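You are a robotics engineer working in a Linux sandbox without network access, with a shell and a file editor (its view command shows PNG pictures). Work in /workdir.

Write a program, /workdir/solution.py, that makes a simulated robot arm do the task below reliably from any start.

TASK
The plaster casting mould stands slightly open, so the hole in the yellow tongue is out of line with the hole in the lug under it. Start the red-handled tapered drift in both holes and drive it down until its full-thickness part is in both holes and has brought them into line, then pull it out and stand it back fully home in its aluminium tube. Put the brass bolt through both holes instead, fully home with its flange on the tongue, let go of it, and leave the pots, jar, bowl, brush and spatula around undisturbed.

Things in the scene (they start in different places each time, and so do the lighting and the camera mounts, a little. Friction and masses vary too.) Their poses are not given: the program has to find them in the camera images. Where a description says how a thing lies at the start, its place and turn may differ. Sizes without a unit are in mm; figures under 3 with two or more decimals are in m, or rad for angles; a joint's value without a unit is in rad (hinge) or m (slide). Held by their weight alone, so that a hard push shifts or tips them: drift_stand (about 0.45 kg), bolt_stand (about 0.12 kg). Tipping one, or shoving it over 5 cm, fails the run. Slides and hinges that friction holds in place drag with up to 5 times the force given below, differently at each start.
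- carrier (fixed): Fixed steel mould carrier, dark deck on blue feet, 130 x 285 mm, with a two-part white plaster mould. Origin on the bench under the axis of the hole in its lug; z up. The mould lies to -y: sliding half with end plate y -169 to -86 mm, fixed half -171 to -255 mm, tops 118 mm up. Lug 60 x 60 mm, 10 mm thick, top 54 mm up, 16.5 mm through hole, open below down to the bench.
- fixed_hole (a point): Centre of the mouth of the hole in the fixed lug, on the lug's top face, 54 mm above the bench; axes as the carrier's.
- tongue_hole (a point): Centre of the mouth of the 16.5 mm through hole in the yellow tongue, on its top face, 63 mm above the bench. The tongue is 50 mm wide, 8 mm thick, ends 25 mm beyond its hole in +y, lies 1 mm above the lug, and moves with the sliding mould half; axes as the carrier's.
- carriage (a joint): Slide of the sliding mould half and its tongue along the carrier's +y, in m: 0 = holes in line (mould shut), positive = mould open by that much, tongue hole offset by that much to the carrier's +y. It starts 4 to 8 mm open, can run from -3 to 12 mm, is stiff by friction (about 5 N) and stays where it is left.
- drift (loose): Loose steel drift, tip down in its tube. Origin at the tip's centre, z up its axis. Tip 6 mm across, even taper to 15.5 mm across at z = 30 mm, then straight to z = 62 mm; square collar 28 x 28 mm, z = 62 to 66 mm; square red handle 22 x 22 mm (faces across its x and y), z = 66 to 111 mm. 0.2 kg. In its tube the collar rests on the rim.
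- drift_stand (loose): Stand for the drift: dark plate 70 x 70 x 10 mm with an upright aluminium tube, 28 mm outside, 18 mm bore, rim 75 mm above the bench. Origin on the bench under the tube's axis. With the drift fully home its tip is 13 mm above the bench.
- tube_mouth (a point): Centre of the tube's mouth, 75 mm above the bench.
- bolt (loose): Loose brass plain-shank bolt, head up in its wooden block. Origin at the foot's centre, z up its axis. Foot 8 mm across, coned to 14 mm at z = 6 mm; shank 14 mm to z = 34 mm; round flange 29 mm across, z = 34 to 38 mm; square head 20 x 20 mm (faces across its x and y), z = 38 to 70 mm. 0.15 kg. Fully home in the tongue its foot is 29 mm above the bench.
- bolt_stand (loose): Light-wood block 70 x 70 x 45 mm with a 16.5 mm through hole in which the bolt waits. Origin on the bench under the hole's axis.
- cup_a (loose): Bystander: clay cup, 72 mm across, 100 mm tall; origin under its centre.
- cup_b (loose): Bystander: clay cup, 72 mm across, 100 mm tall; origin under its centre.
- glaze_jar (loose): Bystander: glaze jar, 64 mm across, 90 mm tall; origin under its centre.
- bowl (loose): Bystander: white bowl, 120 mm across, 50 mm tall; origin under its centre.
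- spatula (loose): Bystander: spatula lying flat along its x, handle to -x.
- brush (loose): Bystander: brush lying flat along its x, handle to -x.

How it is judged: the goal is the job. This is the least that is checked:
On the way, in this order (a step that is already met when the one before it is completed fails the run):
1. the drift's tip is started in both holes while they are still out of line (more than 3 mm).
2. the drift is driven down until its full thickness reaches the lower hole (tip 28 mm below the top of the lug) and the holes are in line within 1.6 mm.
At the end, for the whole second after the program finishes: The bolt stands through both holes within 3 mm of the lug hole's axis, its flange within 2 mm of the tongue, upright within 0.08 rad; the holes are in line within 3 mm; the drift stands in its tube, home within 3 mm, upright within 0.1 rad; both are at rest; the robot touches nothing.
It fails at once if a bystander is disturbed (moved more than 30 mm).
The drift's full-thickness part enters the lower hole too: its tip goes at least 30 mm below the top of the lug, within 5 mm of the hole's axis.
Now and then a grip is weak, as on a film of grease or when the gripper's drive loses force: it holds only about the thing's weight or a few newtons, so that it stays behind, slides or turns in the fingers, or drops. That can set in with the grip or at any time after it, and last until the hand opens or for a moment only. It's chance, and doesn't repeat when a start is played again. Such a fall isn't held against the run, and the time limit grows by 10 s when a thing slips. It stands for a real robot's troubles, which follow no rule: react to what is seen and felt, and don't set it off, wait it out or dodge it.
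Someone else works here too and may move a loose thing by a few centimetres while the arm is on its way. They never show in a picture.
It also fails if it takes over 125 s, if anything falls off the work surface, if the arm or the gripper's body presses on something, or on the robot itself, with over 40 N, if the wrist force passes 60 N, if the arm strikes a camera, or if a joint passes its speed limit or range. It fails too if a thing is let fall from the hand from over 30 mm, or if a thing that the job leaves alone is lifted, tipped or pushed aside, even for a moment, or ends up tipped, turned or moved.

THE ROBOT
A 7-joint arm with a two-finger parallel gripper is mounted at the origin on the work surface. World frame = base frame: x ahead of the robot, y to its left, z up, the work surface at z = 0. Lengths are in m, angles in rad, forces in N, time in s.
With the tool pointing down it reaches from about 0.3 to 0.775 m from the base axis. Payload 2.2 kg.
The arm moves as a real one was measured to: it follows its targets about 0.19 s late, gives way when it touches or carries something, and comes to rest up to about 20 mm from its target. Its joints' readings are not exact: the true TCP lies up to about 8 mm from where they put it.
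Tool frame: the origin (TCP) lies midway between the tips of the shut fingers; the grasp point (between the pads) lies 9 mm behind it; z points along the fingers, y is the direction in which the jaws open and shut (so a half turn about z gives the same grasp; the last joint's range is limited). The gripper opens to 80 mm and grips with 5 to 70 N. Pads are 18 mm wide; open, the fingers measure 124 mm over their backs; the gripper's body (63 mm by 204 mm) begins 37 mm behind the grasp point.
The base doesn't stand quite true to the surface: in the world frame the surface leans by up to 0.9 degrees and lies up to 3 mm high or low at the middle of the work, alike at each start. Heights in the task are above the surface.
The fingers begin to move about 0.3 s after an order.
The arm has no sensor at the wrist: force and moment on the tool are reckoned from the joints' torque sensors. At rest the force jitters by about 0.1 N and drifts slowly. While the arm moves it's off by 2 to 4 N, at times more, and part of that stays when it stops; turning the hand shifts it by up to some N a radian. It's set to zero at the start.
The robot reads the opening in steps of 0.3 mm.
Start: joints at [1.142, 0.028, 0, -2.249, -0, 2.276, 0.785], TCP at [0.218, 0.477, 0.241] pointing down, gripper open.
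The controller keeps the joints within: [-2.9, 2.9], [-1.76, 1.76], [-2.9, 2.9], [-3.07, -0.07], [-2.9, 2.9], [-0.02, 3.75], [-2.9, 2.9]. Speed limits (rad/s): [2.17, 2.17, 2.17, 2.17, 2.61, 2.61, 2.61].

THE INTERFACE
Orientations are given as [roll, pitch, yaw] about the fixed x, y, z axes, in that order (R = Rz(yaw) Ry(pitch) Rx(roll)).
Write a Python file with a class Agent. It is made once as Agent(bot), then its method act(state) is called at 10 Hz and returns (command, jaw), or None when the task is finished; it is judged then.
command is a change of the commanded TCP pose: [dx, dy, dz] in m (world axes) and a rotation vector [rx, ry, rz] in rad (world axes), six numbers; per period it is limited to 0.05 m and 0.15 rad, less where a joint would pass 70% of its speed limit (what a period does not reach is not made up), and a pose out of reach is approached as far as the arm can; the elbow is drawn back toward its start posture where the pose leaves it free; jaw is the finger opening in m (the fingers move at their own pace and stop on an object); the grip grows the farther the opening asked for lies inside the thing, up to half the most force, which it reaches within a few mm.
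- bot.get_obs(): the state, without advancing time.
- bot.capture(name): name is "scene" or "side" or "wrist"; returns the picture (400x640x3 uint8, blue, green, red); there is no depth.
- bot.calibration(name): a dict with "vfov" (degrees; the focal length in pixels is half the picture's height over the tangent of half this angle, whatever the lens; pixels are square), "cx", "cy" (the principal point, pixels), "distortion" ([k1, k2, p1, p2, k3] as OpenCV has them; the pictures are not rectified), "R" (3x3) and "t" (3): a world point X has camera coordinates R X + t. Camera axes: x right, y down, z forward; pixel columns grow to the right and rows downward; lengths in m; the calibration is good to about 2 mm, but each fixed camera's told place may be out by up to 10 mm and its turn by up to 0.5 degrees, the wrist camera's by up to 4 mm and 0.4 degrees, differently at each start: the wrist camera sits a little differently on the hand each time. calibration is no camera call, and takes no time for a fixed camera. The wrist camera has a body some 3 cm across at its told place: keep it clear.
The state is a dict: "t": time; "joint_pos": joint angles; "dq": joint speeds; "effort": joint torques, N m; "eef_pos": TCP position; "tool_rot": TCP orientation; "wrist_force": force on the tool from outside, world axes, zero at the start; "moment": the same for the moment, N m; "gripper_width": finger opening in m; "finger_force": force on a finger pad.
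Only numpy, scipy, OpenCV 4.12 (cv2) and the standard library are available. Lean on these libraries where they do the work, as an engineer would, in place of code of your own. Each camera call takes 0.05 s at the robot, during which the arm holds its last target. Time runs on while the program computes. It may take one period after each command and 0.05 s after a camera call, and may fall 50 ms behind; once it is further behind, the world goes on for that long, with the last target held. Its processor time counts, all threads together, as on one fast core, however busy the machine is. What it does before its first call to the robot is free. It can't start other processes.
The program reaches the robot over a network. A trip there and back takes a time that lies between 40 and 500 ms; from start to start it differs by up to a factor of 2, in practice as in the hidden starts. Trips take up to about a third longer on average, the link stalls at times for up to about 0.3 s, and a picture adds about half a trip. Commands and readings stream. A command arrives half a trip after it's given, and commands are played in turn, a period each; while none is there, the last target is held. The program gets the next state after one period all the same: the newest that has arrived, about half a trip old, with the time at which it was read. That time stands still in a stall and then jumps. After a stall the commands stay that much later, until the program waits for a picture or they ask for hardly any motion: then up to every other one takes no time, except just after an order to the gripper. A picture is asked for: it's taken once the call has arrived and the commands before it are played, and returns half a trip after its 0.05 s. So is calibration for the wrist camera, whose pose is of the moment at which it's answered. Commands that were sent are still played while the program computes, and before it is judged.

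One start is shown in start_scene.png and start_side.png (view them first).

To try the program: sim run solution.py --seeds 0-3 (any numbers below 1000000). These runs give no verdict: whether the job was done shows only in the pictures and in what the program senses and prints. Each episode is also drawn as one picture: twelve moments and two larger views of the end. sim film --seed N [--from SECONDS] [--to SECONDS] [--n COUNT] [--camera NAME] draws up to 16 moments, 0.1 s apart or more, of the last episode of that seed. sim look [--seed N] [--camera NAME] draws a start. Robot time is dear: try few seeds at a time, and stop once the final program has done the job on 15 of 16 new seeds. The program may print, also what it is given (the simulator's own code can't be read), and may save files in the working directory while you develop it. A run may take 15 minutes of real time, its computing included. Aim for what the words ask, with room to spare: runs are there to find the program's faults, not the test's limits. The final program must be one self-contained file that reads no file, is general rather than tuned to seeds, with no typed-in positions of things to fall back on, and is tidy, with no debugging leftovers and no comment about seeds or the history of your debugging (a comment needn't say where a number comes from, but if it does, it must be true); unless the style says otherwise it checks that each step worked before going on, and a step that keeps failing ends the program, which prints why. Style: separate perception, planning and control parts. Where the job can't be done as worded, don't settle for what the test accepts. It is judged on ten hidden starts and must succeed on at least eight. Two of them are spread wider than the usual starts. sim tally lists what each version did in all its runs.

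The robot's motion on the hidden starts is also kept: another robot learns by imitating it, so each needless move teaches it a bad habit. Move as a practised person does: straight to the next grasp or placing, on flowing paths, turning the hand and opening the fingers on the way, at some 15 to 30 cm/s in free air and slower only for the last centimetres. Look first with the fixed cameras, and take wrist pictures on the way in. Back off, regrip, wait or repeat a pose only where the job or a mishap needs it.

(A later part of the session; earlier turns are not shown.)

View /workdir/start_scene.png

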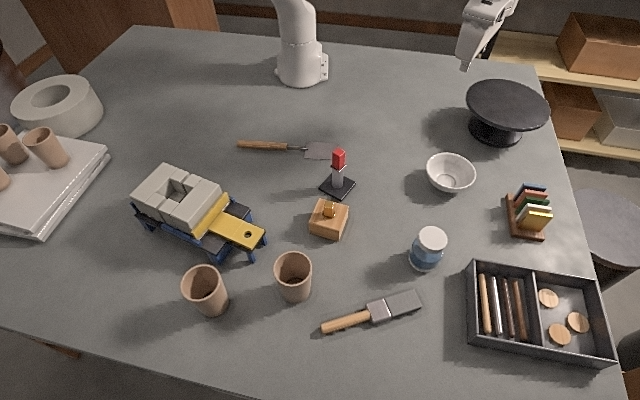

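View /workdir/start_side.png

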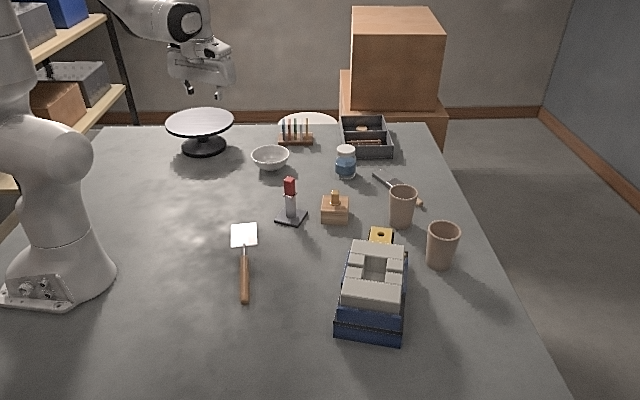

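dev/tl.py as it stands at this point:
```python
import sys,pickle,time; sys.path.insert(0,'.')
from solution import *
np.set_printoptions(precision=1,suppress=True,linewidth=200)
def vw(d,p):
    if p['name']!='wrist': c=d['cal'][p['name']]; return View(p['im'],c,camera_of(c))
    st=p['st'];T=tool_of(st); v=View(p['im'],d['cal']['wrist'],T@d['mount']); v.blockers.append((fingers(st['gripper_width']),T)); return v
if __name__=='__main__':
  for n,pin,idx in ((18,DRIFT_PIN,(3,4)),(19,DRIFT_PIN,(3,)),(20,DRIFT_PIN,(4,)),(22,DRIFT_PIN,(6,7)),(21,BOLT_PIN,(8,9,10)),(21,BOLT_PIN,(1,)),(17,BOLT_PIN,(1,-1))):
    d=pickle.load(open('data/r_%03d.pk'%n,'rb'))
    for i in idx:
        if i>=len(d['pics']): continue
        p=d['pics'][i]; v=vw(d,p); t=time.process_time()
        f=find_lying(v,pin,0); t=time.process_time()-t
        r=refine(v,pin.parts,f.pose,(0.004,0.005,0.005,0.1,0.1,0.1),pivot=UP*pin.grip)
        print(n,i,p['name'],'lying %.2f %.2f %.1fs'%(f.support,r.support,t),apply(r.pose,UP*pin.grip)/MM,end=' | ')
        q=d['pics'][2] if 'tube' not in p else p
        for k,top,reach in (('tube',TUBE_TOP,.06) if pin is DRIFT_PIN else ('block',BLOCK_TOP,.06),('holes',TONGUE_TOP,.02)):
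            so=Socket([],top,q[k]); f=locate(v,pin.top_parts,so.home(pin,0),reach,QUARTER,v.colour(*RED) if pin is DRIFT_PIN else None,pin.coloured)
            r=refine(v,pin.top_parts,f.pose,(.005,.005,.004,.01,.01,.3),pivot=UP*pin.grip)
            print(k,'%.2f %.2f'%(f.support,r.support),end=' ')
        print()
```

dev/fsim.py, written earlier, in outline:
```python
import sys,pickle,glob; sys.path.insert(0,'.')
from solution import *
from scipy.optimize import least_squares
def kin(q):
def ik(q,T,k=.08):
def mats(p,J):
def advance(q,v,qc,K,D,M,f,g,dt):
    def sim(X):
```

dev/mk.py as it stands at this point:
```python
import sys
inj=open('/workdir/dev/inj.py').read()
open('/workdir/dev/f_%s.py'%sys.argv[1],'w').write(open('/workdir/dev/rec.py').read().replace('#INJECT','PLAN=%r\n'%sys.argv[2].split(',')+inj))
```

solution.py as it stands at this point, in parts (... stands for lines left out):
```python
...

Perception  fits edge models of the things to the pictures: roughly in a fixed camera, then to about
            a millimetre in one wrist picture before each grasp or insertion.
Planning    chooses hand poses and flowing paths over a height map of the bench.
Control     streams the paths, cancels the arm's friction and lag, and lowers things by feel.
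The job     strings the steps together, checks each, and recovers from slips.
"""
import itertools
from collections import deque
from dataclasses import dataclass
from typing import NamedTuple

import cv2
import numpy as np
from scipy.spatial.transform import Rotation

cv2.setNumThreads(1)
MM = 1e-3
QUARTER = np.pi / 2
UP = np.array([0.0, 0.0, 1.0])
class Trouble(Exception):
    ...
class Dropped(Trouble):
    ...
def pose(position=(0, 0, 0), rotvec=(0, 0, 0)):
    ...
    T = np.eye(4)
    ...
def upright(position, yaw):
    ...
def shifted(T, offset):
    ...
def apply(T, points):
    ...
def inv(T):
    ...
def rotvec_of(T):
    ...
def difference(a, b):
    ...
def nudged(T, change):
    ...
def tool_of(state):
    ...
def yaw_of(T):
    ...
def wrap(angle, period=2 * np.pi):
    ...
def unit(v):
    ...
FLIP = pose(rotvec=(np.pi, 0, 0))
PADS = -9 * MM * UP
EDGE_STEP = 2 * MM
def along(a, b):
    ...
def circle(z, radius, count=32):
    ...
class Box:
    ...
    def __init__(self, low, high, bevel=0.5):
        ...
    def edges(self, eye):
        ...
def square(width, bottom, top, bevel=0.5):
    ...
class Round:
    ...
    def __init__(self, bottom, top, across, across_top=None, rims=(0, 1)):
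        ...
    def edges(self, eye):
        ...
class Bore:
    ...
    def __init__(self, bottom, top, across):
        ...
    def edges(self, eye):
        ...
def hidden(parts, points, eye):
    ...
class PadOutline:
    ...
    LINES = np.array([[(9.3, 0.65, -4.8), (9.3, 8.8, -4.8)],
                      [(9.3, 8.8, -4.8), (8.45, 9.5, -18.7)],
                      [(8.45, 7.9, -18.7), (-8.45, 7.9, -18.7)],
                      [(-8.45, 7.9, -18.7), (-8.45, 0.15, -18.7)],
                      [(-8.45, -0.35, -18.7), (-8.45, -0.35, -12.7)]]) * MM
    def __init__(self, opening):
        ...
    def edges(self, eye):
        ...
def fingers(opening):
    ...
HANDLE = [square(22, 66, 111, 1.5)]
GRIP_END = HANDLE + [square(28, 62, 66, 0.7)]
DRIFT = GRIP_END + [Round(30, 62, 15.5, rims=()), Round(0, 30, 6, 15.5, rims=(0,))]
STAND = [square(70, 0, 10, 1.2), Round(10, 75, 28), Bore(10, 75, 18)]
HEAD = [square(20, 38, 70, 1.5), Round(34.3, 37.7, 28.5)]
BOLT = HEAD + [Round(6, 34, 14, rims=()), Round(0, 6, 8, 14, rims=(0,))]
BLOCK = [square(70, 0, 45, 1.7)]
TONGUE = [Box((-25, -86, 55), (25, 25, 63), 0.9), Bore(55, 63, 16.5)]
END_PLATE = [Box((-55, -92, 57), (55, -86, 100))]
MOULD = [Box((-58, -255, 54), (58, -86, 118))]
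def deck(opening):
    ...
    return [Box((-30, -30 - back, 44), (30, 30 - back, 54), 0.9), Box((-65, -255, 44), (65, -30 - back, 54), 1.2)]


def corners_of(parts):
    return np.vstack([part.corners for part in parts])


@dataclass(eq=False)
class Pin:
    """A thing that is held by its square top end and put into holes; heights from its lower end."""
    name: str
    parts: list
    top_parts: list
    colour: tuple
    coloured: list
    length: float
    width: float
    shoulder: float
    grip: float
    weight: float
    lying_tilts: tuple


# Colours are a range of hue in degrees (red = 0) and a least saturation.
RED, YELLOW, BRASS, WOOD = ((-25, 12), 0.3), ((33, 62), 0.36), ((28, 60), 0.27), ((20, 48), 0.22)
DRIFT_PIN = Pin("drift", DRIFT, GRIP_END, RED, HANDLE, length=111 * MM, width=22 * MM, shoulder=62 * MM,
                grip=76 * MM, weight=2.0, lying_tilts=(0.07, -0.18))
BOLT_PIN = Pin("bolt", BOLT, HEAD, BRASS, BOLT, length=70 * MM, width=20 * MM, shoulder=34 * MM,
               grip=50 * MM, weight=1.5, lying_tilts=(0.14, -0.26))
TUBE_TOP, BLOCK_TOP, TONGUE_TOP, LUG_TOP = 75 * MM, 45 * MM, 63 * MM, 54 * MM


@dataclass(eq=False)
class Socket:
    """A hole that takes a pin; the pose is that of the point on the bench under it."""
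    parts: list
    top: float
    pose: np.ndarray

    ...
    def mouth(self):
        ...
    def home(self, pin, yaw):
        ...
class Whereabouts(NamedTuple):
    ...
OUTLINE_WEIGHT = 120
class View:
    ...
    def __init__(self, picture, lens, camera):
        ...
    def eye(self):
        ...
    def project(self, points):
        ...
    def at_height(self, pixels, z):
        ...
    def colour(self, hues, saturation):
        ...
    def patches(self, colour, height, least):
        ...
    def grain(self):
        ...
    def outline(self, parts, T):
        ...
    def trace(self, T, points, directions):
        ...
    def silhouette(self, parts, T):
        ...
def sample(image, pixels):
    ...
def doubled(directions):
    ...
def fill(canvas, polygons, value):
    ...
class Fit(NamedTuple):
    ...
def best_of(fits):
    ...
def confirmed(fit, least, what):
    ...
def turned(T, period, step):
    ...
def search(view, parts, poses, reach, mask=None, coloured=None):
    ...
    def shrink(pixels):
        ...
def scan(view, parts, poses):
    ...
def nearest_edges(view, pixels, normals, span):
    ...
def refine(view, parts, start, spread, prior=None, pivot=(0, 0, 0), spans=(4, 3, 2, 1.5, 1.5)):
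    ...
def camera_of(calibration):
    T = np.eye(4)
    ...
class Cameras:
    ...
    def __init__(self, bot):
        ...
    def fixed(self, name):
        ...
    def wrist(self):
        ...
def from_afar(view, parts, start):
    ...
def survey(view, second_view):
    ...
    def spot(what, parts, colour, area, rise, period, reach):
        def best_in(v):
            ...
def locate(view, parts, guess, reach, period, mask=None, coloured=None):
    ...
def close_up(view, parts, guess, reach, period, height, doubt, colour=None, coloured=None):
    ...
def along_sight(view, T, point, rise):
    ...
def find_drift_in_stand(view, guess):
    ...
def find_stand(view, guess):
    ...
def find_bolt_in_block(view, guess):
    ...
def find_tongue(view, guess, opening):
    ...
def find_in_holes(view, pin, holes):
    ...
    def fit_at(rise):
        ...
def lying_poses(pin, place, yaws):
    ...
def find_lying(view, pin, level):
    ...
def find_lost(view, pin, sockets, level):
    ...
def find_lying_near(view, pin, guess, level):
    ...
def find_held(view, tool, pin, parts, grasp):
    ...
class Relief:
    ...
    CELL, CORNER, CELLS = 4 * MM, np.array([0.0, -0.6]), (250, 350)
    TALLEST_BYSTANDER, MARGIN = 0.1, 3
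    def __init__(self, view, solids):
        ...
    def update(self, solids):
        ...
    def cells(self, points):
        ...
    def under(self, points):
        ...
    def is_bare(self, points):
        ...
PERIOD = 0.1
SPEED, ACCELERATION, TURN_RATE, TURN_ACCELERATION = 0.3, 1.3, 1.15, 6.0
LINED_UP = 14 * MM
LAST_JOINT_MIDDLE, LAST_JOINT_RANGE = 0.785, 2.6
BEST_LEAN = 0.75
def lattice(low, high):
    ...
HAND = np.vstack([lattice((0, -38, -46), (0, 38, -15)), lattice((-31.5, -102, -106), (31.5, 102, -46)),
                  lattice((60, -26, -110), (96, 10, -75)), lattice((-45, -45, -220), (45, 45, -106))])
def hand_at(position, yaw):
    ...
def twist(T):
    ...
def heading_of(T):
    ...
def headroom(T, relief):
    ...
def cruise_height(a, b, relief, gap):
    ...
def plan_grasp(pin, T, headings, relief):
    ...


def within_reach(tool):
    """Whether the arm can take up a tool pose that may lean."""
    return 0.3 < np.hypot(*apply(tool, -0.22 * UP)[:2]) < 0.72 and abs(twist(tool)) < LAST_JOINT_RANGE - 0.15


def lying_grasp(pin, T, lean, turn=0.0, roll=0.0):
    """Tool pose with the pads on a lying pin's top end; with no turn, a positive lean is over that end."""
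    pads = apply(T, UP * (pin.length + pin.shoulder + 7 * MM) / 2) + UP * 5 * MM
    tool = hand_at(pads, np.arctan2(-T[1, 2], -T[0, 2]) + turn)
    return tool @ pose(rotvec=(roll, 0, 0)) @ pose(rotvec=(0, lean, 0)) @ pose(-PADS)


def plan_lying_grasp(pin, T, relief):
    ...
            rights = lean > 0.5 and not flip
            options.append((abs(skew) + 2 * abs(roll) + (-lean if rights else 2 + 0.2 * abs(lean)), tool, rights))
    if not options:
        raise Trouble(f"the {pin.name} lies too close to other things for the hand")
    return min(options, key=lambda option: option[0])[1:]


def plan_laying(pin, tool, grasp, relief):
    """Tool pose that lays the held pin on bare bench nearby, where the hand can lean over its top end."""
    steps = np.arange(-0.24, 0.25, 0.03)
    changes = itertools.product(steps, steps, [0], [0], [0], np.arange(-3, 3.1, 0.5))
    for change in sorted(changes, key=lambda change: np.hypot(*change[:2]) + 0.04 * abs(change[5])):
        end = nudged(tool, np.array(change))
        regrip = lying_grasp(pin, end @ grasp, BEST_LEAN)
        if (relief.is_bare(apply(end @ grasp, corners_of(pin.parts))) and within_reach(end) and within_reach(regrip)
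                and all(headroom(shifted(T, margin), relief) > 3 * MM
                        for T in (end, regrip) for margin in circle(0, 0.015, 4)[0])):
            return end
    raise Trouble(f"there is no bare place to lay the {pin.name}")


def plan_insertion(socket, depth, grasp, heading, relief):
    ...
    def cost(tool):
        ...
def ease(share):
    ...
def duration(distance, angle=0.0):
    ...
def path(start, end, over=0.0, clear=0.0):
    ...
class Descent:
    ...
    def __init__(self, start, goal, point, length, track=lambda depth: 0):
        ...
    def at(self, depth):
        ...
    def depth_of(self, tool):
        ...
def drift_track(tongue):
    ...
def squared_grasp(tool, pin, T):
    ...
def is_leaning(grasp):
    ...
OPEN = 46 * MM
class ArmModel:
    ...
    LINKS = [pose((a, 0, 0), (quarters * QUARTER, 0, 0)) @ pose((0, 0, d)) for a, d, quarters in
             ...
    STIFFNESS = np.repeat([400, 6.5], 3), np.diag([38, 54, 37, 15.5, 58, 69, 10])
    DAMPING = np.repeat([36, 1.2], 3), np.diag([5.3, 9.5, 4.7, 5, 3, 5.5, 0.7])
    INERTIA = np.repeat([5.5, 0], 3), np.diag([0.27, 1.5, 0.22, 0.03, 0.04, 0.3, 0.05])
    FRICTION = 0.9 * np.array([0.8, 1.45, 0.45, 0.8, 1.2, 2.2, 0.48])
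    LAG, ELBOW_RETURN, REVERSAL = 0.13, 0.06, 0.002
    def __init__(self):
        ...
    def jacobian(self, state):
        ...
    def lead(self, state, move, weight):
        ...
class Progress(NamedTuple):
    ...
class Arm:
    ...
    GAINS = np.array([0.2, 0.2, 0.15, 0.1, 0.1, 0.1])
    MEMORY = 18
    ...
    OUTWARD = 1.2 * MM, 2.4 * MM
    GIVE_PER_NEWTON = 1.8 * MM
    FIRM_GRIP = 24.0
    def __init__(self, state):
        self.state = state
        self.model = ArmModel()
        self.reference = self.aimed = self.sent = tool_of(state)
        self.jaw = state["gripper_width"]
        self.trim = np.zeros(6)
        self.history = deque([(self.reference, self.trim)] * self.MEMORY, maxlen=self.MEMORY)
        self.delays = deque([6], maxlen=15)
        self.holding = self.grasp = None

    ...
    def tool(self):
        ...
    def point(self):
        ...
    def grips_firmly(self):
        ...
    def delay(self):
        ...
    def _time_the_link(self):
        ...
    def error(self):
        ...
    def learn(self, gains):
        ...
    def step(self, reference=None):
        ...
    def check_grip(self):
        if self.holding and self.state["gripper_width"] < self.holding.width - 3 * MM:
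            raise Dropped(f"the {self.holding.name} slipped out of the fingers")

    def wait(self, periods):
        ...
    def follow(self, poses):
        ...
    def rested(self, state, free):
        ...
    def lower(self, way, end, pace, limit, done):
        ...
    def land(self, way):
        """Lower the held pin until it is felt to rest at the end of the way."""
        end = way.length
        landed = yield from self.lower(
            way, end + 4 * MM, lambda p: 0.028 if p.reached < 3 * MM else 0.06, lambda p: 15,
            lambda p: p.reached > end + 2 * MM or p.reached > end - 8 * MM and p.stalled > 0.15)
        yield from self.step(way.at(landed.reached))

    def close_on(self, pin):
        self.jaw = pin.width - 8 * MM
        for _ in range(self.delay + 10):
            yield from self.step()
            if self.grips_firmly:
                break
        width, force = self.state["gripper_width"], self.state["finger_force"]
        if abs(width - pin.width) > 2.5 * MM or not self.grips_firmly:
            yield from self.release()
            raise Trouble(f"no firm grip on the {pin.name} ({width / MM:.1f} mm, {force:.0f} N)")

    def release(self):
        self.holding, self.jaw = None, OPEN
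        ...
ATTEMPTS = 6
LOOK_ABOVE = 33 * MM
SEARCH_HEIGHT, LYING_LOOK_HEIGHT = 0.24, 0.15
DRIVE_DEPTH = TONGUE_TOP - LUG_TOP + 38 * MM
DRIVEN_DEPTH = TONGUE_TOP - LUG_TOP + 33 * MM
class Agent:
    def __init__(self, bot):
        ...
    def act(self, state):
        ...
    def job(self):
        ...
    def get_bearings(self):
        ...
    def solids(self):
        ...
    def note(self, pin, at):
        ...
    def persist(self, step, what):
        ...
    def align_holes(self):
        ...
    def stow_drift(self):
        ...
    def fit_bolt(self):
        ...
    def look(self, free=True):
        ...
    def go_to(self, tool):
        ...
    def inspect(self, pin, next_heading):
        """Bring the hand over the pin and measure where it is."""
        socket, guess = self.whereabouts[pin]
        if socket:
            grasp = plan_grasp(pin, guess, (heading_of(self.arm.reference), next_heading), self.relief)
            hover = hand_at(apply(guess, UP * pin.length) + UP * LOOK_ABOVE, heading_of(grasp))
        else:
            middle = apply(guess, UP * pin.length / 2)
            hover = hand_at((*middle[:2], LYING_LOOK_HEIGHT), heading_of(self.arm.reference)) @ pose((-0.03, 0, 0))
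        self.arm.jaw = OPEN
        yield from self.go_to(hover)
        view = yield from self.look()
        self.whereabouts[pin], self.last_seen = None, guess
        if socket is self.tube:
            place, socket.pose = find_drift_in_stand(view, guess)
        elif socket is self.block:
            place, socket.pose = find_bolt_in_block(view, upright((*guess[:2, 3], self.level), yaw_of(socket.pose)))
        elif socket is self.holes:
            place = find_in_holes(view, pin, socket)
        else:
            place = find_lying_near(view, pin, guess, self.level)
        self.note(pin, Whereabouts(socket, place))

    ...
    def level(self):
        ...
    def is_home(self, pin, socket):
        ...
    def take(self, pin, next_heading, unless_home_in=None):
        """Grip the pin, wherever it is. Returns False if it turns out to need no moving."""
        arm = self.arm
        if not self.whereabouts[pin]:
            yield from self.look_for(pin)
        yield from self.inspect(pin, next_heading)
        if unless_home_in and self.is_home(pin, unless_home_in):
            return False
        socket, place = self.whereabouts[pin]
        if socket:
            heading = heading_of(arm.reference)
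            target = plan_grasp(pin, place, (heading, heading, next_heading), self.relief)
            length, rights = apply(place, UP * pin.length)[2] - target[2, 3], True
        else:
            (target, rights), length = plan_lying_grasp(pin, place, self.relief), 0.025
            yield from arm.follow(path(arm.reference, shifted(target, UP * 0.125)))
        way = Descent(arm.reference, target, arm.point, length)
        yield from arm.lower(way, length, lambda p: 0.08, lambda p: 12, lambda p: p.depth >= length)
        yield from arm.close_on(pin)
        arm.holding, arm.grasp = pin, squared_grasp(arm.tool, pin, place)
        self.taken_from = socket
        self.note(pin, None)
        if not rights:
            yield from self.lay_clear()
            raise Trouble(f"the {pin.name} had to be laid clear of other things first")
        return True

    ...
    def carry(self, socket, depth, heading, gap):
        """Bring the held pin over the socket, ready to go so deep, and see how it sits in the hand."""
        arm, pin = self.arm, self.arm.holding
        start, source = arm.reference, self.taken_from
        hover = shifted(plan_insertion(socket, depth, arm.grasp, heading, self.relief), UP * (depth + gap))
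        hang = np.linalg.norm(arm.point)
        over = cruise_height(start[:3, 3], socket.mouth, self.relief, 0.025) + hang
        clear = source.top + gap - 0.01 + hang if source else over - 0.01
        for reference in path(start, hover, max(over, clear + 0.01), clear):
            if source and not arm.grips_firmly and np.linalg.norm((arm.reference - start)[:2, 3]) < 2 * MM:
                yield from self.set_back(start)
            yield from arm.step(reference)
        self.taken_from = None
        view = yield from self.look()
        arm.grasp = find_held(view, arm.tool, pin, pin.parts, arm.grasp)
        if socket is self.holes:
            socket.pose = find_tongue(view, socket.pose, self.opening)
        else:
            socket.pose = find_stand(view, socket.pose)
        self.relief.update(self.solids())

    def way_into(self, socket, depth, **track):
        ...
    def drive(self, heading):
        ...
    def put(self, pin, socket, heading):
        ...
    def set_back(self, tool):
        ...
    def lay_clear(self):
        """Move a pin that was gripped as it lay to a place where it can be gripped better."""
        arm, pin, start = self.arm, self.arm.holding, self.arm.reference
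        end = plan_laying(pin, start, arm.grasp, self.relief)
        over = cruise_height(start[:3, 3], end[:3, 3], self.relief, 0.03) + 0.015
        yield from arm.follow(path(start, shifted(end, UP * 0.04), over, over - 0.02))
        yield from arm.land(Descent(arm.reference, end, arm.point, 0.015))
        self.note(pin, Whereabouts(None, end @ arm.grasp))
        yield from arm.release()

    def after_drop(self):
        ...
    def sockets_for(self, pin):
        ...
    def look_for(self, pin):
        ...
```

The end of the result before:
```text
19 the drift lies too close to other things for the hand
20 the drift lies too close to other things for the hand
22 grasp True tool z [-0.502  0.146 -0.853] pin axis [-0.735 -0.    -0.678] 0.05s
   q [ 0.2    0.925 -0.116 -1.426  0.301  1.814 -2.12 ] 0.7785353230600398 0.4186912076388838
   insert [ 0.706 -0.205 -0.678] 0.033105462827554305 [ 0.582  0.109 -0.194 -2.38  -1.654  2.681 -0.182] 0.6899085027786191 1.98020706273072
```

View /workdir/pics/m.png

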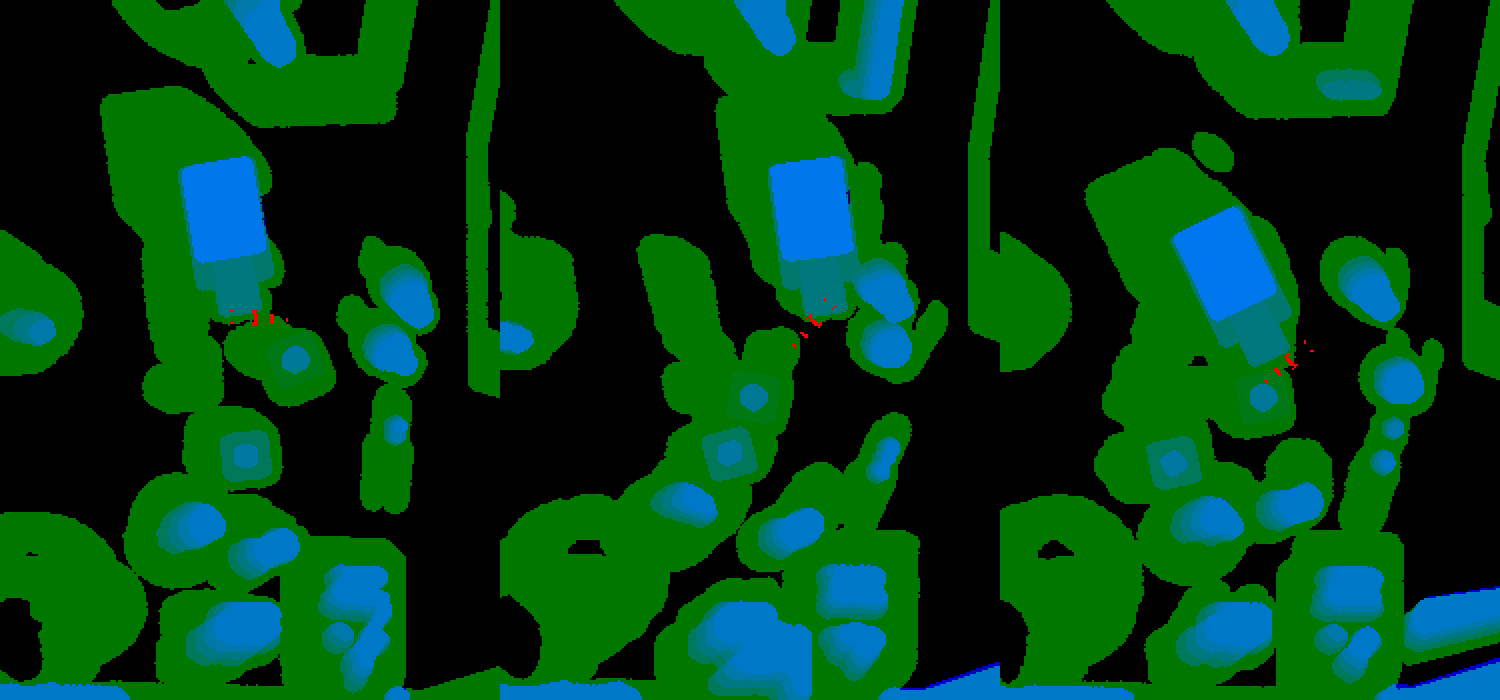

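```bash
cd /workdir && cat > dev/tg2.py <<'E'
import sys; sys.path.insert(0,'dev')
from tl import *
for n,idx in ((19,3),(20,4),(22,7)):
    d=pickle.load(open('data/r_%03d.pk'%n,'rb')); p=d['pics'][idx]; sv=vw(d,d['pics'][1]); dr,to,bl,bo=survey(sv,None)
    tube=Socket(STAND,TUBE_TOP,p['tube']); holes=Socket(TONGUE+END_PLATE+MOULD+deck(0),TONGUE_TOP,p['holes']); block=Socket(BLOCK,BLOCK_TOP,bl)
    holes.pose=find_tongue(vw(d,p),holes.pose,.006); print((holes.pose-p['holes'])[:3,3]/MM)
    R=Relief(sv,[(STAND,shifted(dr,-UP*.013)),(holes.parts,to),(BLOCK,bl),(GRIP_END,dr),(HEAD,bo)]); R.update([(s.parts,s.pose) for s in (tube,holes,block)]+[(HEAD,bo)])
    at=find_lost(vw(d,p),DRIFT_PIN,(tube,holes),0); pin=DRIFT_PIN; T=at.pose
    print(n,'ends in tongue frame',apply(inv(holes.pose)@T,[UP*0,UP*.111])/MM)
    for st in (0,-.045):
        ok=[]
        for lean,flip,skew,roll in itertools.product((.75,.55,.25,0,-.25,-.5,-.75),(0,np.pi),(0,-.2,.2,-.4,.4),(0,-.15,.15,-.3,.3)):
            tool=lying_grasp(pin,T@pose(UP*st),lean,flip+skew,roll)
            if within_reach(tool): ok.append((round(headroom(tool,R)/MM),lean,round(flip),skew,roll))
        print('  ',st,sum(o[0]>3 for o in ok),sorted(ok)[-4:])
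E
python3 dev/tg2.py
```

```text
[ -9.8 -20.    2.7]
19 ends in tongue frame [[ 94.6  89.4   0.7]
 [-12.   65.5  20.5]]
   0 0 [(-21, 0, 0, 0.4, -0.15), (-21, 0.25, 0, 0.4, -0.15), (-16, 0, 0, 0.4, -0.3), (-16, 0.25, 0, 0.4, -0.3)]
   -0.045 2 [(1, 0, 3, 0, 0.3), (2, -0.5, 0, 0.4, 0.3), (10, -0.25, 0, 0.4, 0.3), (16, -0.25, 0, 0.4, 0.15)]
[ -4.  -12.1   1.5]
20 ends in tongue frame [[-70.6 107.5   1.1]
 [ 10.4  34.3  21.3]]
   0 0 [(-26, 0.55, 3, -0.4, 0), (-26, 0.55, 3, -0.2, 0), (-26, 0.75, 3, -0.2, -0.15), (-24, 0.55, 3, -0.2, -0.15)]
   -0.045 76 [(22, 0, 0, -0.4, 0), (22, 0.25, 3, -0.4, 0), (22, 0.25, 3, -0.2, 0), (22, 0.25, 3, 0, 0)]
[1.1 1.8 2.7]
22 ends in tongue frame [[-28.6  74.    0.3]
 [ 77.8  49.   19.8]]
   0 26 [(16, -0.25, 3, 0.4, -0.3), (16, 0.25, 0, 0.4, 0.3), (19, -0.5, 3, 0.4, -0.15), (22, 0.55, 0, 0.4, 0.15)]
   -0.045 0 [(-33, 0.25, 0, 0.4, 0.3), (-33, 0.25, 3, -0.4, -0.3), (-33, 0.25, 3, -0.2, -0.3), (-33, 0.25, 3, 0, -0.3)]
```

```bash
cd /workdir && python3 - <<'E'
p='dev/a.py'; s=open(p).read()
s=s.replace('''    weight: float
    lying_tilts: tuple
''','''    weight: float
    lying_tilts: tuple
    head: Hold
    shank: Hold
''').replace('''    width: float
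    shoulder''','''    shoulder''')
s=s.replace('''@dataclass(eq=False)
class Pin:''','''class Hold(NamedTuple):
    """A part of a pin that the pads fit on: the height of its middle, and its width."""
    level: float
    width: float


@dataclass(eq=False)
class Pin:''')
a=s.index('DRIFT_PIN = '); b=s.index('TUBE_TOP, BLOCK_TOP')
s=s[:a]+'''DRIFT_PIN = Pin("drift", DRIFT, GRIP_END, RED, HANDLE, length=111 * MM, shoulder=62 * MM, grip=76 * MM, weight=2.0,
                lying_tilts=(0.07, -0.18), head=Hold(90 * MM, 22 * MM), shank=Hold(46 * MM, 15.5 * MM))
BOLT_PIN = Pin("bolt", BOLT, HEAD, BRASS, BOLT, length=70 * MM, shoulder=34 * MM, grip=50 * MM, weight=1.5,
               lying_tilts=(0.14, -0.26), head=Hold(56 * MM, 20 * MM), shank=Hold(19 * MM, 14 * MM))
'''+s[b:]
s=s.replace('import itertools\nfrom collections import deque\n','import itertools\nfrom collections import deque\nfrom contextlib import suppress\n')
open(p,'w').write(s)

p='dev/b.py'; s=open(p).read()
a=s.index('def lying_grasp'); b=s.index('def plan_laying')
s=s[:a]+'''def lying_grasp(T, hold, lean, turn=0.0, roll=0.0):
    """Tool pose with the pads on a lying pin; with no turn, a positive lean is over the pin's top end."""
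    tool = hand_at(apply(T, UP * hold.level) + UP * 5 * MM, np.arctan2(-T[1, 2], -T[0, 2]) + turn)
    return tool @ pose(rotvec=(roll, 0, 0)) @ pose(rotvec=(0, lean, 0)) @ pose(-PADS)


def plan_lying_grasp(pin, T, relief):
    """Tool pose and hold for taking a lying pin, and whether the pin can be turned upright in that grasp.

    The jaws may be a little askew, since they square the pin as they close.
    """
    options = []
    for hold, lean, flip, skew, roll in itertools.product(
            (pin.head, pin.shank), (BEST_LEAN, 0.55, 0.25, 0, -0.25, -0.5), (0, np.pi),
            (0, -0.2, 0.2, -0.4, 0.4), (0, -0.15, 0.15)):
        tool = lying_grasp(T, hold, lean, flip + skew, roll)
        if within_reach(tool) and headroom(tool, relief) > 3 * MM:
            rights = hold is pin.head and lean > 0.5 and not flip
            cost = abs(skew) + 2 * abs(roll) + (-lean if rights else 2 + 0.2 * abs(lean))
            options.append((cost, tool, hold, rights))
    if not options:
        raise Trouble(f"the {pin.name} lies too close to other things for the hand")
    return min(options, key=lambda option: option[0])[1:]


'''+s[b:]
s=s.replace("lying_grasp(pin, end @ grasp, BEST_LEAN)","lying_grasp(end @ grasp, pin.head, BEST_LEAN)")
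open(p,'w').write(s)

p='dev/c.py'; s=open(p).read()
s=s.replace('self.holding = self.grasp = None','self.holding = self.hold = self.grasp = None')
s=s.replace('self.holding.width - 3','self.hold.width - 3')
s=s.replace('''    def close_on(self, pin):
        self.jaw = pin.width - 8 * MM''','''    def close_on(self, pin, hold):
        self.jaw = hold.width - 8 * MM''')
s=s.replace('abs(width - pin.width)','abs(width - hold.width)')
s=s.replace('''{force:.0f} N)")

    def release''','''{force:.0f} N)")
        self.holding, self.hold = pin, hold

    def release''')
open(p,'w').write(s)

p='dev/d.py'; s=open(p).read()
s=s.replace("length, rights = apply(place, UP * pin.length)[2] - target[2, 3], True","hold, rights, length = pin.head, True, apply(place, UP * pin.length)[2] - target[2, 3]")
s=s.replace("(target, rights), length =","(target, hold, rights), length =")
s=s.replace('''close_on(pin)
        arm.holding, arm.grasp = pin, squared_grasp''','''close_on(pin, hold)
        arm.grasp = squared_grasp''')
s=s.replace('''        over = cruise_height(start[:3, 3], end[:3, 3], self.relief, 0.03) + 0.015
        yield from arm.follow(path(start, shifted(end, UP * 0.04), over, over - 0.02))
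''','''        lying = start @ arm.grasp
        if self.relief.under(apply(lying, corners_of(pin.top_parts))).max() > 0.03:
            yield from arm.follow(path(start, shifted(start, UP * 8 * MM - 0.02 * lying[:3, 2])))
        over = cruise_height(start[:3, 3], end[:3, 3], self.relief, 0.03) + 0.015
        yield from arm.follow(path(arm.reference, shifted(end, UP * 0.04), over, over - 0.02))
''').replace('''"""Move a pin that was gripped as it lay to a place where it can be gripped better."""''','''"""Draw a pin, gripped as it lay, out from under things and lay it where it can be gripped better."""''')
s=s.replace('''        view = yield from self.look()
        for fixed in''','''        view = yield from self.look()
        with suppress(Trouble):
            self.holes.pose = find_tongue(view, self.holes.pose, self.opening)
        for fixed in''')
open(p,'w').write(s)
p='dev/inj.py'; s=open(p).read(); s=s.replace('h.width','s.arm.hold.width'); open(p,'w').write(s)
p='dev/tg.py'; s=open(p).read(); s=s.replace('tool,ok=','tool,_,ok=').replace("    R=Relief","    holes.pose=find_tongue(vw(d,p),holes.pose,.006)\n    R=Relief"); open(p,'w').write(s)
E
cat dev/[abcd].py > solution.py; grep -n "\.width" solution.py; python3 dev/tg.py
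```

```text
1111:        if self.holding and self.state["gripper_width"] < self.hold.width - 3 * MM:
1172:        self.jaw = hold.width - 8 * MM
1178:        if abs(width - hold.width) > 2.5 * MM or not self.grips_firmly:
19 grasp False tool z [-0.286  0.02  -0.958] pin axis [-0.993 -0.     0.118] 0.05s
   q [ 0.25   0.628 -0.186 -2.033  0.216  2.351  0.215] 1.0042412444123396 0.5101349794248589
   lay [ 120. -180.    0.] 0.16s
   q [-0.077  0.865 -0.102 -1.588 -0.238  2.296 -0.669] 0.8948511511298307 1.1595343880739186
   regrip True [-0.637 -0.    -0.771] [-0.589  0.992  0.186 -1.408  0.596  2.006 -1.52 ] 0.7679958178029233 0.6562785932334719
   insert [-0.059 -0.634 -0.771] 0.033271898854641685 [ 0.426  0.486 -0.049 -1.742 -0.602  1.821 -0.038] 0.7764480960868606 1.0396755524495749
20 grasp False tool z [ 0.157 -0.191 -0.969] pin axis [ 0.998 -0.     0.07 ] 0.05s
   q [ 0.363  0.712 -0.253 -2.005 -0.17   2.82   2.007] 0.8934644920225305 0.5408663856504725
   lay [-120.  -60.    0.] 0.11s
   q [-0.268  0.563  0.226 -2.179 -0.123  2.48  -2.069] 0.7646562356538276 1.5522509943997445
   regrip True [-0.598 -0.    -0.802] [ 0.092  0.416 -0.056 -2.474  3.509  2.638 -2.457] -0.7240113233098602 1.8868832888770237
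   insert [-0.58   0.143 -0.802] 0.03370486883672645 [ 0.253  0.476 -0.002 -1.713  6.571  1.607 -5.102] -3.6707965752801495 3.1219861051335407
22 grasp True tool z [-0.502  0.146 -0.853] pin axis [-0.735 -0.    -0.678] 0.05s
   q [ 0.2    0.925 -0.116 -1.426  0.301  1.814 -2.12 ] 0.7785353230600398 0.4186912076388838
   insert [ 0.706 -0.205 -0.678] 0.033105462827554305 [ 0.582  0.109 -0.194 -2.38  -1.654  2.681 -0.182] 0.6899085027786191 1.98020706273072
```

```bash
cd /workdir && cat > dev/tk.py <<'E'
import sys; sys.path.insert(0,'dev')
from fsim import *
LO=np.array([-2.9,-1.76,-2.9,-3.07,-2.9,-.02,-2.9]);HI=np.array([2.9,1.76,2.9,-.07,2.9,3.75,2.9])
def run(q,poses):
    m=9;v=0
    for T in poses:
        n=ik(q,T); v=max(v,abs(n-q).max()*10); q=n; m=min(m,(q-LO).min(),(HI-q).min())
    return q,m,v
for z,lean in ((.015,.75),(.09,-.85),(.09,-1.0)):
  print('z',z,'lean',lean)
  for r in (.35,.45,.55,.65):
    row=[]
    for tw in np.arange(-2.4,2.5,.4):
        h=hand_at((r,0,.15),tw+.785); T=hand_at((r,0,z),tw+.785)@pose(rotvec=(0,lean,0))
        q,_,_=run(Q0,path(kin(Q0)[0],h)); q,m,v=run(q,list(path(h,shifted(T,UP*.1)))+list(path(shifted(T,UP*.1),T))+[T]*10)
        row.append('%5.2f/%4.1f/%3.1f%s'%(T[0,2],max(m,-9),min(v,9),'*' if within_reach(T) else ' '))
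    print(r,' '.join(row))
E
python3 dev/tk.py
```

```text
z 0.015 lean 0.75
0.35 -0.03/-0.8/1.1*  0.24/-0.8/1.6*  0.47/-0.9/2.6   0.62/-0.9/6.8   0.68/-0.8/3.6   0.63/-0.4/3.2   0.48/-0.0/2.0   0.26/ 0.1/4.8* -0.01/ 0.2/1.4* -0.27/ 0.2/1.2* -0.50/ 0.2/1.0* -0.64/ 0.2/0.8* -0.68/ 0.2/0.8*
0.45 -0.03/-0.6/1.1*  0.24/-0.6/1.6*  0.47/-0.7/2.4*  0.62/-0.9/4.4*  0.68/-0.5/1.5*  0.63/ 0.3/4.6*  0.48/ 0.4/2.6*  0.26/ 0.5/1.7* -0.01/ 0.5/1.2* -0.27/ 0.5/0.9* -0.50/ 0.5/0.8* -0.64/ 0.5/0.9* -0.68/ 0.4/0.9*
0.55 -0.03/-0.4/0.9*  0.24/-0.4/1.3*  0.47/-0.6/1.9*  0.62/ 0.0/2.0*  0.68/-0.2/1.4*  0.63/ 0.4/4.3*  0.48/ 0.7/1.9*  0.26/ 0.8/1.3* -0.01/ 0.9/0.9* -0.27/ 0.9/0.7* -0.50/ 0.9/0.9* -0.64/ 0.7/1.0* -0.68/ 0.4/1.0*
0.65 -0.03/-0.2/0.7*  0.24/-0.1/0.9*  0.47/ 0.3/1.1*  0.62/ 0.2/1.1*  0.68/ 0.0/1.3*  0.63/ 0.1/2.2*  0.48/ 1.0/1.5*  0.26/ 1.0/0.9* -0.01/ 0.9/0.7* -0.27/ 0.7/0.6  -0.50/ 0.5/0.9  -0.64/-0.8/9.0  -0.68/-9.0/9.0 
z 0.09 lean -0.85
0.35  0.03/ 0.2/0.9* -0.26/ 0.2/0.7* -0.52/ 0.2/0.8* -0.69/ 0.2/0.9* -0.75/ 0.2/0.9* -0.70/ 0.2/0.9* -0.53/ 0.2/0.8* -0.28/ 0.2/0.7*  0.01/ 0.2/0.7*  0.30/ 0.2/1.0*  0.55/ 0.1/1.4   0.70/-0.4/7.5   0.75/-0.8/2.3 
0.45  0.03/ 0.5/1.0* -0.26/ 0.5/0.8* -0.52/ 0.5/0.8* -0.69/ 0.5/0.9* -0.75/ 0.5/1.0* -0.70/ 0.5/0.9* -0.53/ 0.5/0.8* -0.28/ 0.5/0.6*  0.01/ 0.5/0.9*  0.30/ 0.5/1.2*  0.55/ 0.4/1.8*  0.70/ 0.3/3.5*  0.75/-0.5/1.3 
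0.55  0.03/ 0.6/0.9* -0.26/ 0.9/0.7* -0.52/ 0.9/0.9* -0.69/ 0.9/1.0* -0.75/ 0.9/1.0* -0.70/ 0.9/1.0* -0.53/ 0.9/0.8* -0.28/ 0.9/0.7*  0.01/ 0.9/0.9*  0.30/ 0.8/1.3*  0.55/ 0.7/1.9*  0.70/ 0.4/3.6*  0.75/-0.3/6.2*
0.65  0.03/ 0.6/0.7* -0.26/ 0.8/0.6  -0.52/ 0.6/0.9  -0.69/-9.0/9.0  -0.75/-9.0/9.0  -0.70/-9.0/9.0  -0.53/ 0.6/0.9  -0.28/ 0.8/0.6   0.01/ 1.0/0.8*  0.30/ 1.1/1.0*  0.55/ 1.0/1.5*  0.70/ 0.1/1.7*  0.75/-0.0/1.2*
z 0.09 lean -1.0
0.35  0.04/ 0.2/0.9* -0.29/ 0.2/0.7* -0.58/ 0.2/0.8* -0.77/ 0.2/0.8* -0.84/ 0.2/0.9* -0.78/ 0.2/0.9* -0.60/ 0.2/0.8* -0.32/ 0.2/0.7*  0.01/ 0.2/0.7*  0.34/ 0.2/1.0*  0.61/ 0.1/1.5   0.79/-0.4/6.0   0.84/-1.0/2.2 
0.45  0.04/ 0.5/1.0* -0.29/ 0.5/0.7* -0.58/ 0.5/0.8* -0.77/ 0.5/0.9* -0.84/ 0.5/0.9* -0.78/ 0.5/0.9* -0.60/ 0.5/0.8* -0.32/ 0.5/0.7*  0.01/ 0.5/0.8*  0.34/ 0.5/1.2*  0.61/ 0.4/1.8*  0.79/ 0.3/3.6   0.84/-0.7/1.5 
0.55  0.04/ 0.6/0.8* -0.29/ 0.9/0.7* -0.58/ 0.9/0.9* -0.77/ 0.8/1.0  -0.84/ 0.7/1.0  -0.78/ 0.7/1.0  -0.60/ 0.9/0.8* -0.32/ 0.9/0.6*  0.01/ 0.9/0.9*  0.34/ 0.8/1.3*  0.61/ 0.7/1.9*  0.79/ 0.4/3.8*  0.84/-0.5/5.3*
0.65  0.04/ 0.6/0.7* -0.29/ 0.8/0.6  -0.58/-9.0/9.0  -0.77/-9.0/9.0  -0.84/-9.0/9.0  -0.78/-9.0/9.0  -0.60/-9.0/9.0  -0.32/ 0.7/0.6   0.01/ 0.9/0.7*  0.34/ 1.1/1.0*  0.61/ 1.0/1.6*  0.79/ 0.0/1.9*  0.84/-0.2/1.2*
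```

```bash
cd /workdir && python3 - <<'E'
p='dev/b.py'; s=open(p).read()
s=s.replace('''    """Whether the arm can take up a tool pose that may lean."""
    return 0.3 < np.hypot(*apply(tool, -0.22 * UP)[:2]) < 0.72 and abs(twist(tool)) < LAST_JOINT_RANGE - 0.15
''','''    """Whether the arm can take up a tool pose: leaning sideways uses up the last joint, outward locks the wrist."""
    (x, y), (dx, dy) = unit(tool[:2, 3]), tool[:2, 2]
    outward, sideways = x * dx + y * dy, x * dy - y * dx
    return (0.27 < np.hypot(*apply(tool, -0.22 * UP)[:2]) < 0.76 and outward < 0.3
            and abs(twist(tool)) + 1.5 * abs(sideways) < LAST_JOINT_RANGE)
''')
open(p,'w').write(s)
E
cat dev/[abcd].py > solution.py; python3 dev/tg.py; python3 dev/mk.py b moved,drop12,ok,ok,ok,ok; python3 dev/mk.py c ok,ok,drop6,ok,ok
(sim run dev/f_b.py --seeds 16-17 > /tmp/a.log 2>&1; sim run dev/f_c.py --seeds 18-19 > /tmp/b.log 2>&1); cut -c1-170 /tmp/a.log /tmp/b.log
```

```text
19 grasp False tool z [-0.286  0.02  -0.958] pin axis [-0.993 -0.     0.118] 0.04s
   q [ 0.25   0.628 -0.186 -2.033  0.216  2.351  0.215] 1.0042412444123396 0.5101349794248589
   lay [ 120. -180.    0.] 0.14s
   q [-0.077  0.865 -0.102 -1.588 -0.238  2.296 -0.669] 0.8948511511298307 1.1595343880739186
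   regrip True [-0.637 -0.    -0.771] [-0.589  0.992  0.186 -1.408  0.596  2.006 -1.52 ] 0.7679958178029233 0.6562785932334719
   insert [-0.059 -0.634 -0.771] 0.033271898854641685 [ 0.426  0.486 -0.049 -1.742 -0.602  1.821 -0.038] 0.7764480960868606 1.0396755524495749
20 grasp False tool z [ 0.157 -0.191 -0.969] pin axis [ 0.998 -0.     0.07 ] 0.05s
   q [ 0.363  0.712 -0.253 -2.005 -0.17   2.82   2.007] 0.8934644920225305 0.5408663856504725
   lay [-240. -240.    0.] 0.24s
   q [ 0.012  0.454 -0.518 -2.605 -0.879  3.165  2.603] 0.29671932118349176 0.9767851576356423
   regrip True [-0.598 -0.    -0.802] [ 1.237 -1.403 -1.956 -2.057 -0.817  1.832 -1.121] 0.18250836828559347 8.622171467124623
   insert [ 0.112 -0.587 -0.802] 0.018165470226214536 [ 2.523 -1.194 -1.576 -1.977 -1.5    1.14   0.318] 0.19753337012945615 1.0057242189640014
22 grasp True tool z [-0.654  0.19  -0.732] pin axis [-0.586 -0.    -0.811] 0.05s
   q [ 0.151  1.098 -0.103 -1.131  0.33   1.501 -2.106] 0.6624008758100322 0.4287992276701569
   insert [ 0.405 -0.423 -0.811] 0.03390056585968487 [ 0.604  0.169 -0.125 -2.254 -0.916  2.384 -0.368] 0.6703587089216969 1.1380286827316355
seed 16: ran (43.02 s, 3.08 s of it while the program computed)
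  peaks (forces smoothed over 0.04 s; joint_speed as a share of its limit): {'wrist_N': 3.67, 'joint_speed': 0.71}
  printed:
    /workdir/data/r_024.pk
      0.0 drift 1.43 [593.2 135.6  13. ] -0.75
      0.0 tongue 1.37 [474.1 -12.1  -0. ] -0.15
      0.0 bolt's block 1.43 [486.9 310.2  -0. ] -0.15
      5.2 drift 0.73 [587.6 118.2  14. ] -0.61
      7.4 lowered [ 14.  -14.6   0.6   0. ] delay 8
      8.5 CARRY drift drop12
    Trying again: the drift slipped out of the fingers.
      12.3 drift 0.39 [480.2 -21.3  15. ] -0.16
    Trying again: cannot make out the drift (match 0.39).
      14.8 tongue 0.84 [464.  -34.7   3.2] -0.16
      17.2 fallen drift 0.60 [468.8 -13.6   4.6] 2.07
      22.4 lowered [ 25.  -50.4  -1.    0. ] delay 7
    Trying again: no firm grip on the drift (14.0 mm, 0 N).
      26.7 fallen drift 0.62 [471.  -13.3   4.5] 2.06
      31.6 lowered [ 25.  -29.1   0.7   0. ] delay 5
      32.7 CARRY drift ok
      37.7 drift in the hand 0.26 [589.5 113.2 122.7] -0.18
    Trying again: cannot make out the drift in the hand (match 0.26).
      37.7 CARRY drift ok
      39.2 drift in the hand 0.25 [589.8 108.5 118.5] -0.18
    Trying again: cannot make out the drift in the hand (match 0.25).
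      39.2 CARRY drift ok
      40.5 drift in the hand 0.21 [588.7 107.3 119.5] -0.17
    Trying again: cannot make out the drift in the hand (match 0.21).
    Stopped: could not line up the holes in 6 attempts.
seed 17: ran (74.73 s, 3.98 s of it while the program computed)
  peaks (forces smoothed over 0.04 s; joint_speed as a share of its limit): {'wrist_N': 10.82, 'joint_speed': 0.61}
  printed:
    /workdir/data/r_023.pk
      0.0 drift 1.52 [506.1 199.3  13. ] 0.15
      0.0 tongue 1.39 [647.2 -14.1  -0. ] -0.15
      0.0 bolt's block 1.42 [456.3 306.1  -0. ] -0.30
      4.3 drift 0.76 [505.2 191.   10.6] 0.26
      6.3 lowered [14.  -9.4  1.7  0. ] delay 6
      7.3 CARRY drift drop12
    Trying again: the drift slipped out of the fingers.
      11.1 tongue 0.88 [642.3 -24.8   3. ] -0.14
      13.1 fallen drift 0.69 [539.7 132.5   3.5] -1.07
      18.1 lowered [ 25.  -12.5   0.1   0. ] delay 6
      23.6 lowered [19.  16.4  1.8  0.2] delay 7
    Trying again: the drift had to be laid clear of other things first.
      25.4 fallen drift 0.79 [477.8 -22.5   1. ] -2.09
      29.9 lowered [25.  -6.3  0.1  0. ] delay 7
      30.8 CARRY drift ok
      36.3 drift in the hand 0.75 [506.  193.9 113.4] -0.15
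         grasp [47.5  0.  68.1] -> [44.  -2.8 69.6] [ 28.6 592.9  -4.8]
      36.3 drift's stand 0.80 [505.3 187.4  -3.4] 0.25
      40.1 lowered [69.9 58.9  7.4  0.2] delay 6
      42.5 drift 0.78 [505.7 187.8  12.5] -0.15
      44.2 lowered [14.  -8.8  0.9  0. ] delay 6
      45.1 CARRY drift ok
      47.5 drift in the hand 0.83 [642.3 -23.7 107.2] -0.14
         grasp [-0.4  0.  96.9] -> [-0.4 -1.  95.2] [10.7  7.3  1.1]
      47.5 tongue 0.82 [641.8 -25.3   1.6] -0.15
      52.0 lowered [52.8 44.   5.4  0. ] delay 6
      52.1 drift in the hand 0.84 [640.8 -28.7  19. ] -0.14
         grasp [-0.4 -1.  95.2] -> [ 0.9 -0.7 95.2] [ 8.7 26.1 -2.6]
      52.1 CARRY drift ok
      55.1 drift in the hand 0.82 [506.3 187.8 117.1] -0.14
         grasp [-0.4 -1.  95.2] -> [ 0.1 -1.3 94.9] [14.5 13.3  0. ]
      55.1 drift's stand 0.63 [506.4 189.4  -1.3] 0.12
      59.1 lowered [69.2 60.1  6.5  0.2] delay 6
      62.3 bolt's block 0.67 [458.4 301.9   2.3] -0.26
      62.3 bolt 0.67 [457.6 302.2  13.3] -0.21
      64.1 lowered [ 14.  -11.1   0.9   0. ] delay 6
      65.1 CARRY bolt ok
      68.0 bolt in the hand 0.82 [640.2 -31.4  89.3] 1.42
         grasp [-0.6  0.  56.8] -> [-0.7  0.2 58.2] [-0.5 -8.2  0.8]
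      68.0 tongue 0.85 [641.3 -27.9   3. ] -0.15
      71.2 lowered [39.2 34.1  4.3  0.2] delay 6
      72.5 bolt 0.86 [641.2 -29.1  33.7] -0.21
    Done: the bolt is home and the drift is back in its tube.
seed 16 drawn, picture: /workdir/pics/film_45_16.png
seed 17 drawn, picture: /workdir/pics/film_45_17.png
2 run
seed 18: ran (58.45 s, 3.62 s of it while the program computed)
  peaks (forces smoothed over 0.04 s; joint_speed as a share of its limit): {'wrist_N': 16.66, 'joint_speed': 0.64}
  printed:
    /workdir/data/r_025.pk
      0.0 drift 1.41 [639.4 177.1  13. ] 0.30
      0.0 tongue 1.37 [496.8  22.5  -0. ] -0.45
      0.0 bolt's block 1.41 [516.3 239.5  -0. ] 0.15
      5.0 drift 0.83 [637.  166.1  16. ] 0.12
      7.1 lowered [ 14.  -15.4   1.7   0. ] delay 10
      8.2 CARRY drift ok
      10.4 drift in the hand 0.83 [494.9  23.5 101.2] -0.42
         grasp [-2.1  0.  94.8] -> [-1.9 -0.1 95.2] [2.5 8.7 0.9]
      10.4 tongue 0.82 [484.7   2.6  -1. ] -0.43
      15.1 lowered [52.8 42.   5.9  0. ] delay 7
      15.2 drift in the hand 0.79 [480.9  -1.1  10.6] -0.42
         grasp [-1.9 -0.1 95.2] -> [-1.9 -0.5 95.9] [ 6.5 13.5  2.2]
      15.2 CARRY drift ok
      18.2 drift in the hand 0.88 [636.6 169.8 119. ] -0.43
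         grasp [-1.9 -0.1 95.9] -> [-2.2 -0.2 96. ] [ 4.3 10.2  1.8]
      18.2 drift's stand 0.67 [639.6 166.1   2.5] -0.06
      22.6 lowered [66.  63.4  1.5  0.2] delay 7
      24.7 bolt's block 0.78 [514.9 232.3   2.5] 0.08
      24.7 bolt 0.68 [514.2 233.   13.5] 0.22
      26.6 lowered [ 14.  -16.6  -1.    0. ] delay 7
      27.7 CARRY bolt drop6
    Trying again: the bolt slipped out of the fingers.
      31.3 tongue 0.98 [483.3  -3.3  -0.2] -0.43
      33.8 fallen bolt 0.69 [542.8 179.8  20.5] 1.73
      38.3 lowered [ 25.  -15.5   0.5   0. ] delay 7
      39.4 CARRY bolt ok
      44.2 bolt in the hand 0.76 [484.5  -5.9  92.2] 1.39
         grasp [48.1  0.  20. ] -> [46.2 -0.5 21.1] [   4.6 1148.8   -2.5]
      44.2 tongue 0.62 [487.2   0.3   2.4] -0.41
    Trying again: blocked at a depth of 3 mm by 15 N.
      47.6 CARRY bolt ok
      48.9 bolt in the hand 0.70 [489.7   1.6  94.8] 1.17
         grasp [46.2 -0.5 21.1] -> [46.  -0.6 21.6] [   8.  1141.6   -4.1]
      48.9 tongue 0.69 [487.3   1.5   2.7] -0.41
      52.6 lowered [38.  33.5  0.3  0.2] delay 7
      56.0 bolt 0.81 [483.2  -1.2  31.9] -0.46
    Done: the bolt is home and the drift is back in its tube.
seed 19: ran (39.06 s, 2.54 s of it while the program computed)
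  peaks (forces smoothed over 0.04 s; joint_speed as a share of its limit): {'wrist_N': 9.24, 'joint_speed': 0.3}
  printed:
    /workdir/data/r_026.pk
      0.0 drift 1.43 [514.8 201.8  13. ] 0.00
      0.0 tongue 1.38 [518.6  95.3  -0. ] -0.45
      0.0 bolt's block 1.44 [345.3 322.6  -0. ] -0.15
      4.2 drift 0.90 [524.8 192.9  15.2] -0.21
      5.9 lowered [ 14.  -10.1   0.9   0. ] delay 6
      6.9 CARRY drift ok
      8.7 drift in the hand 0.84 [517.5  99.3 100. ] -0.44
         grasp [-0.4  0.  95.3] -> [-1.3 -0.7 95.3] [ 7.  -4.5  3.3]
      8.7 tongue 0.81 [525.5  84.4   0.9] -0.45
      12.9 lowered [54.2 43.2  4.8  0. ] delay 7
      13.0 drift in the hand 0.75 [522.   81.   14.4] -0.43
         grasp [-1.3 -0.7 95.3] -> [-1.2 -0.6 95.6] [ 4.4 -0.1  4.6]
      13.0 CARRY drift ok
      15.5 drift in the hand 0.83 [526.3 192.3 117. ] -0.43
         grasp [-1.3 -0.7 95.6] -> [-0.8 -0.4 95.7] [3.  4.5 4.7]
      15.5 drift's stand 0.60 [526.5 192.6   1.7] -0.22
      19.6 lowered [66.  62.5  3.6  0.2] delay 6
      22.6 bolt's block 0.83 [356.6 321.3   2. ] -0.22
      22.6 bolt 0.76 [356.9 321.7  13. ] -0.54
      24.3 lowered [ 14.  -12.6   0.6   0. ] delay 6
      25.3 CARRY bolt drop6
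    Trying again: the bolt slipped out of the fingers.
      27.2 bolt's block 0.83 [357.  321.1   2.2] -0.22
      27.2 bolt 0.70 [358.1 321.1  13.3] -0.53
      28.9 lowered [ 14.  -14.3  -0.    0. ] delay 6
      29.9 CARRY bolt ok
      32.3 bolt in the hand 0.67 [520.9  76.8  89.5] 1.13
         grasp [ 0.6  0.  56.5] -> [-0.9  0.  57.5] [  0.5 -17.3  -0.5]
      32.3 tongue 0.98 [523.5  81.5   1.4] -0.45
      35.5 lowered [41.8 33.2  6.2  0.2] delay 6
      36.8 bolt 0.77 [523.2  80.   32.1] -0.42
    Done: the bolt is home and the drift is back in its tube.
seed 18 drawn, picture: /workdir/pics/film_47_18.png
seed 19 drawn, picture: /workdir/pics/film_47_19.png
2 run
```

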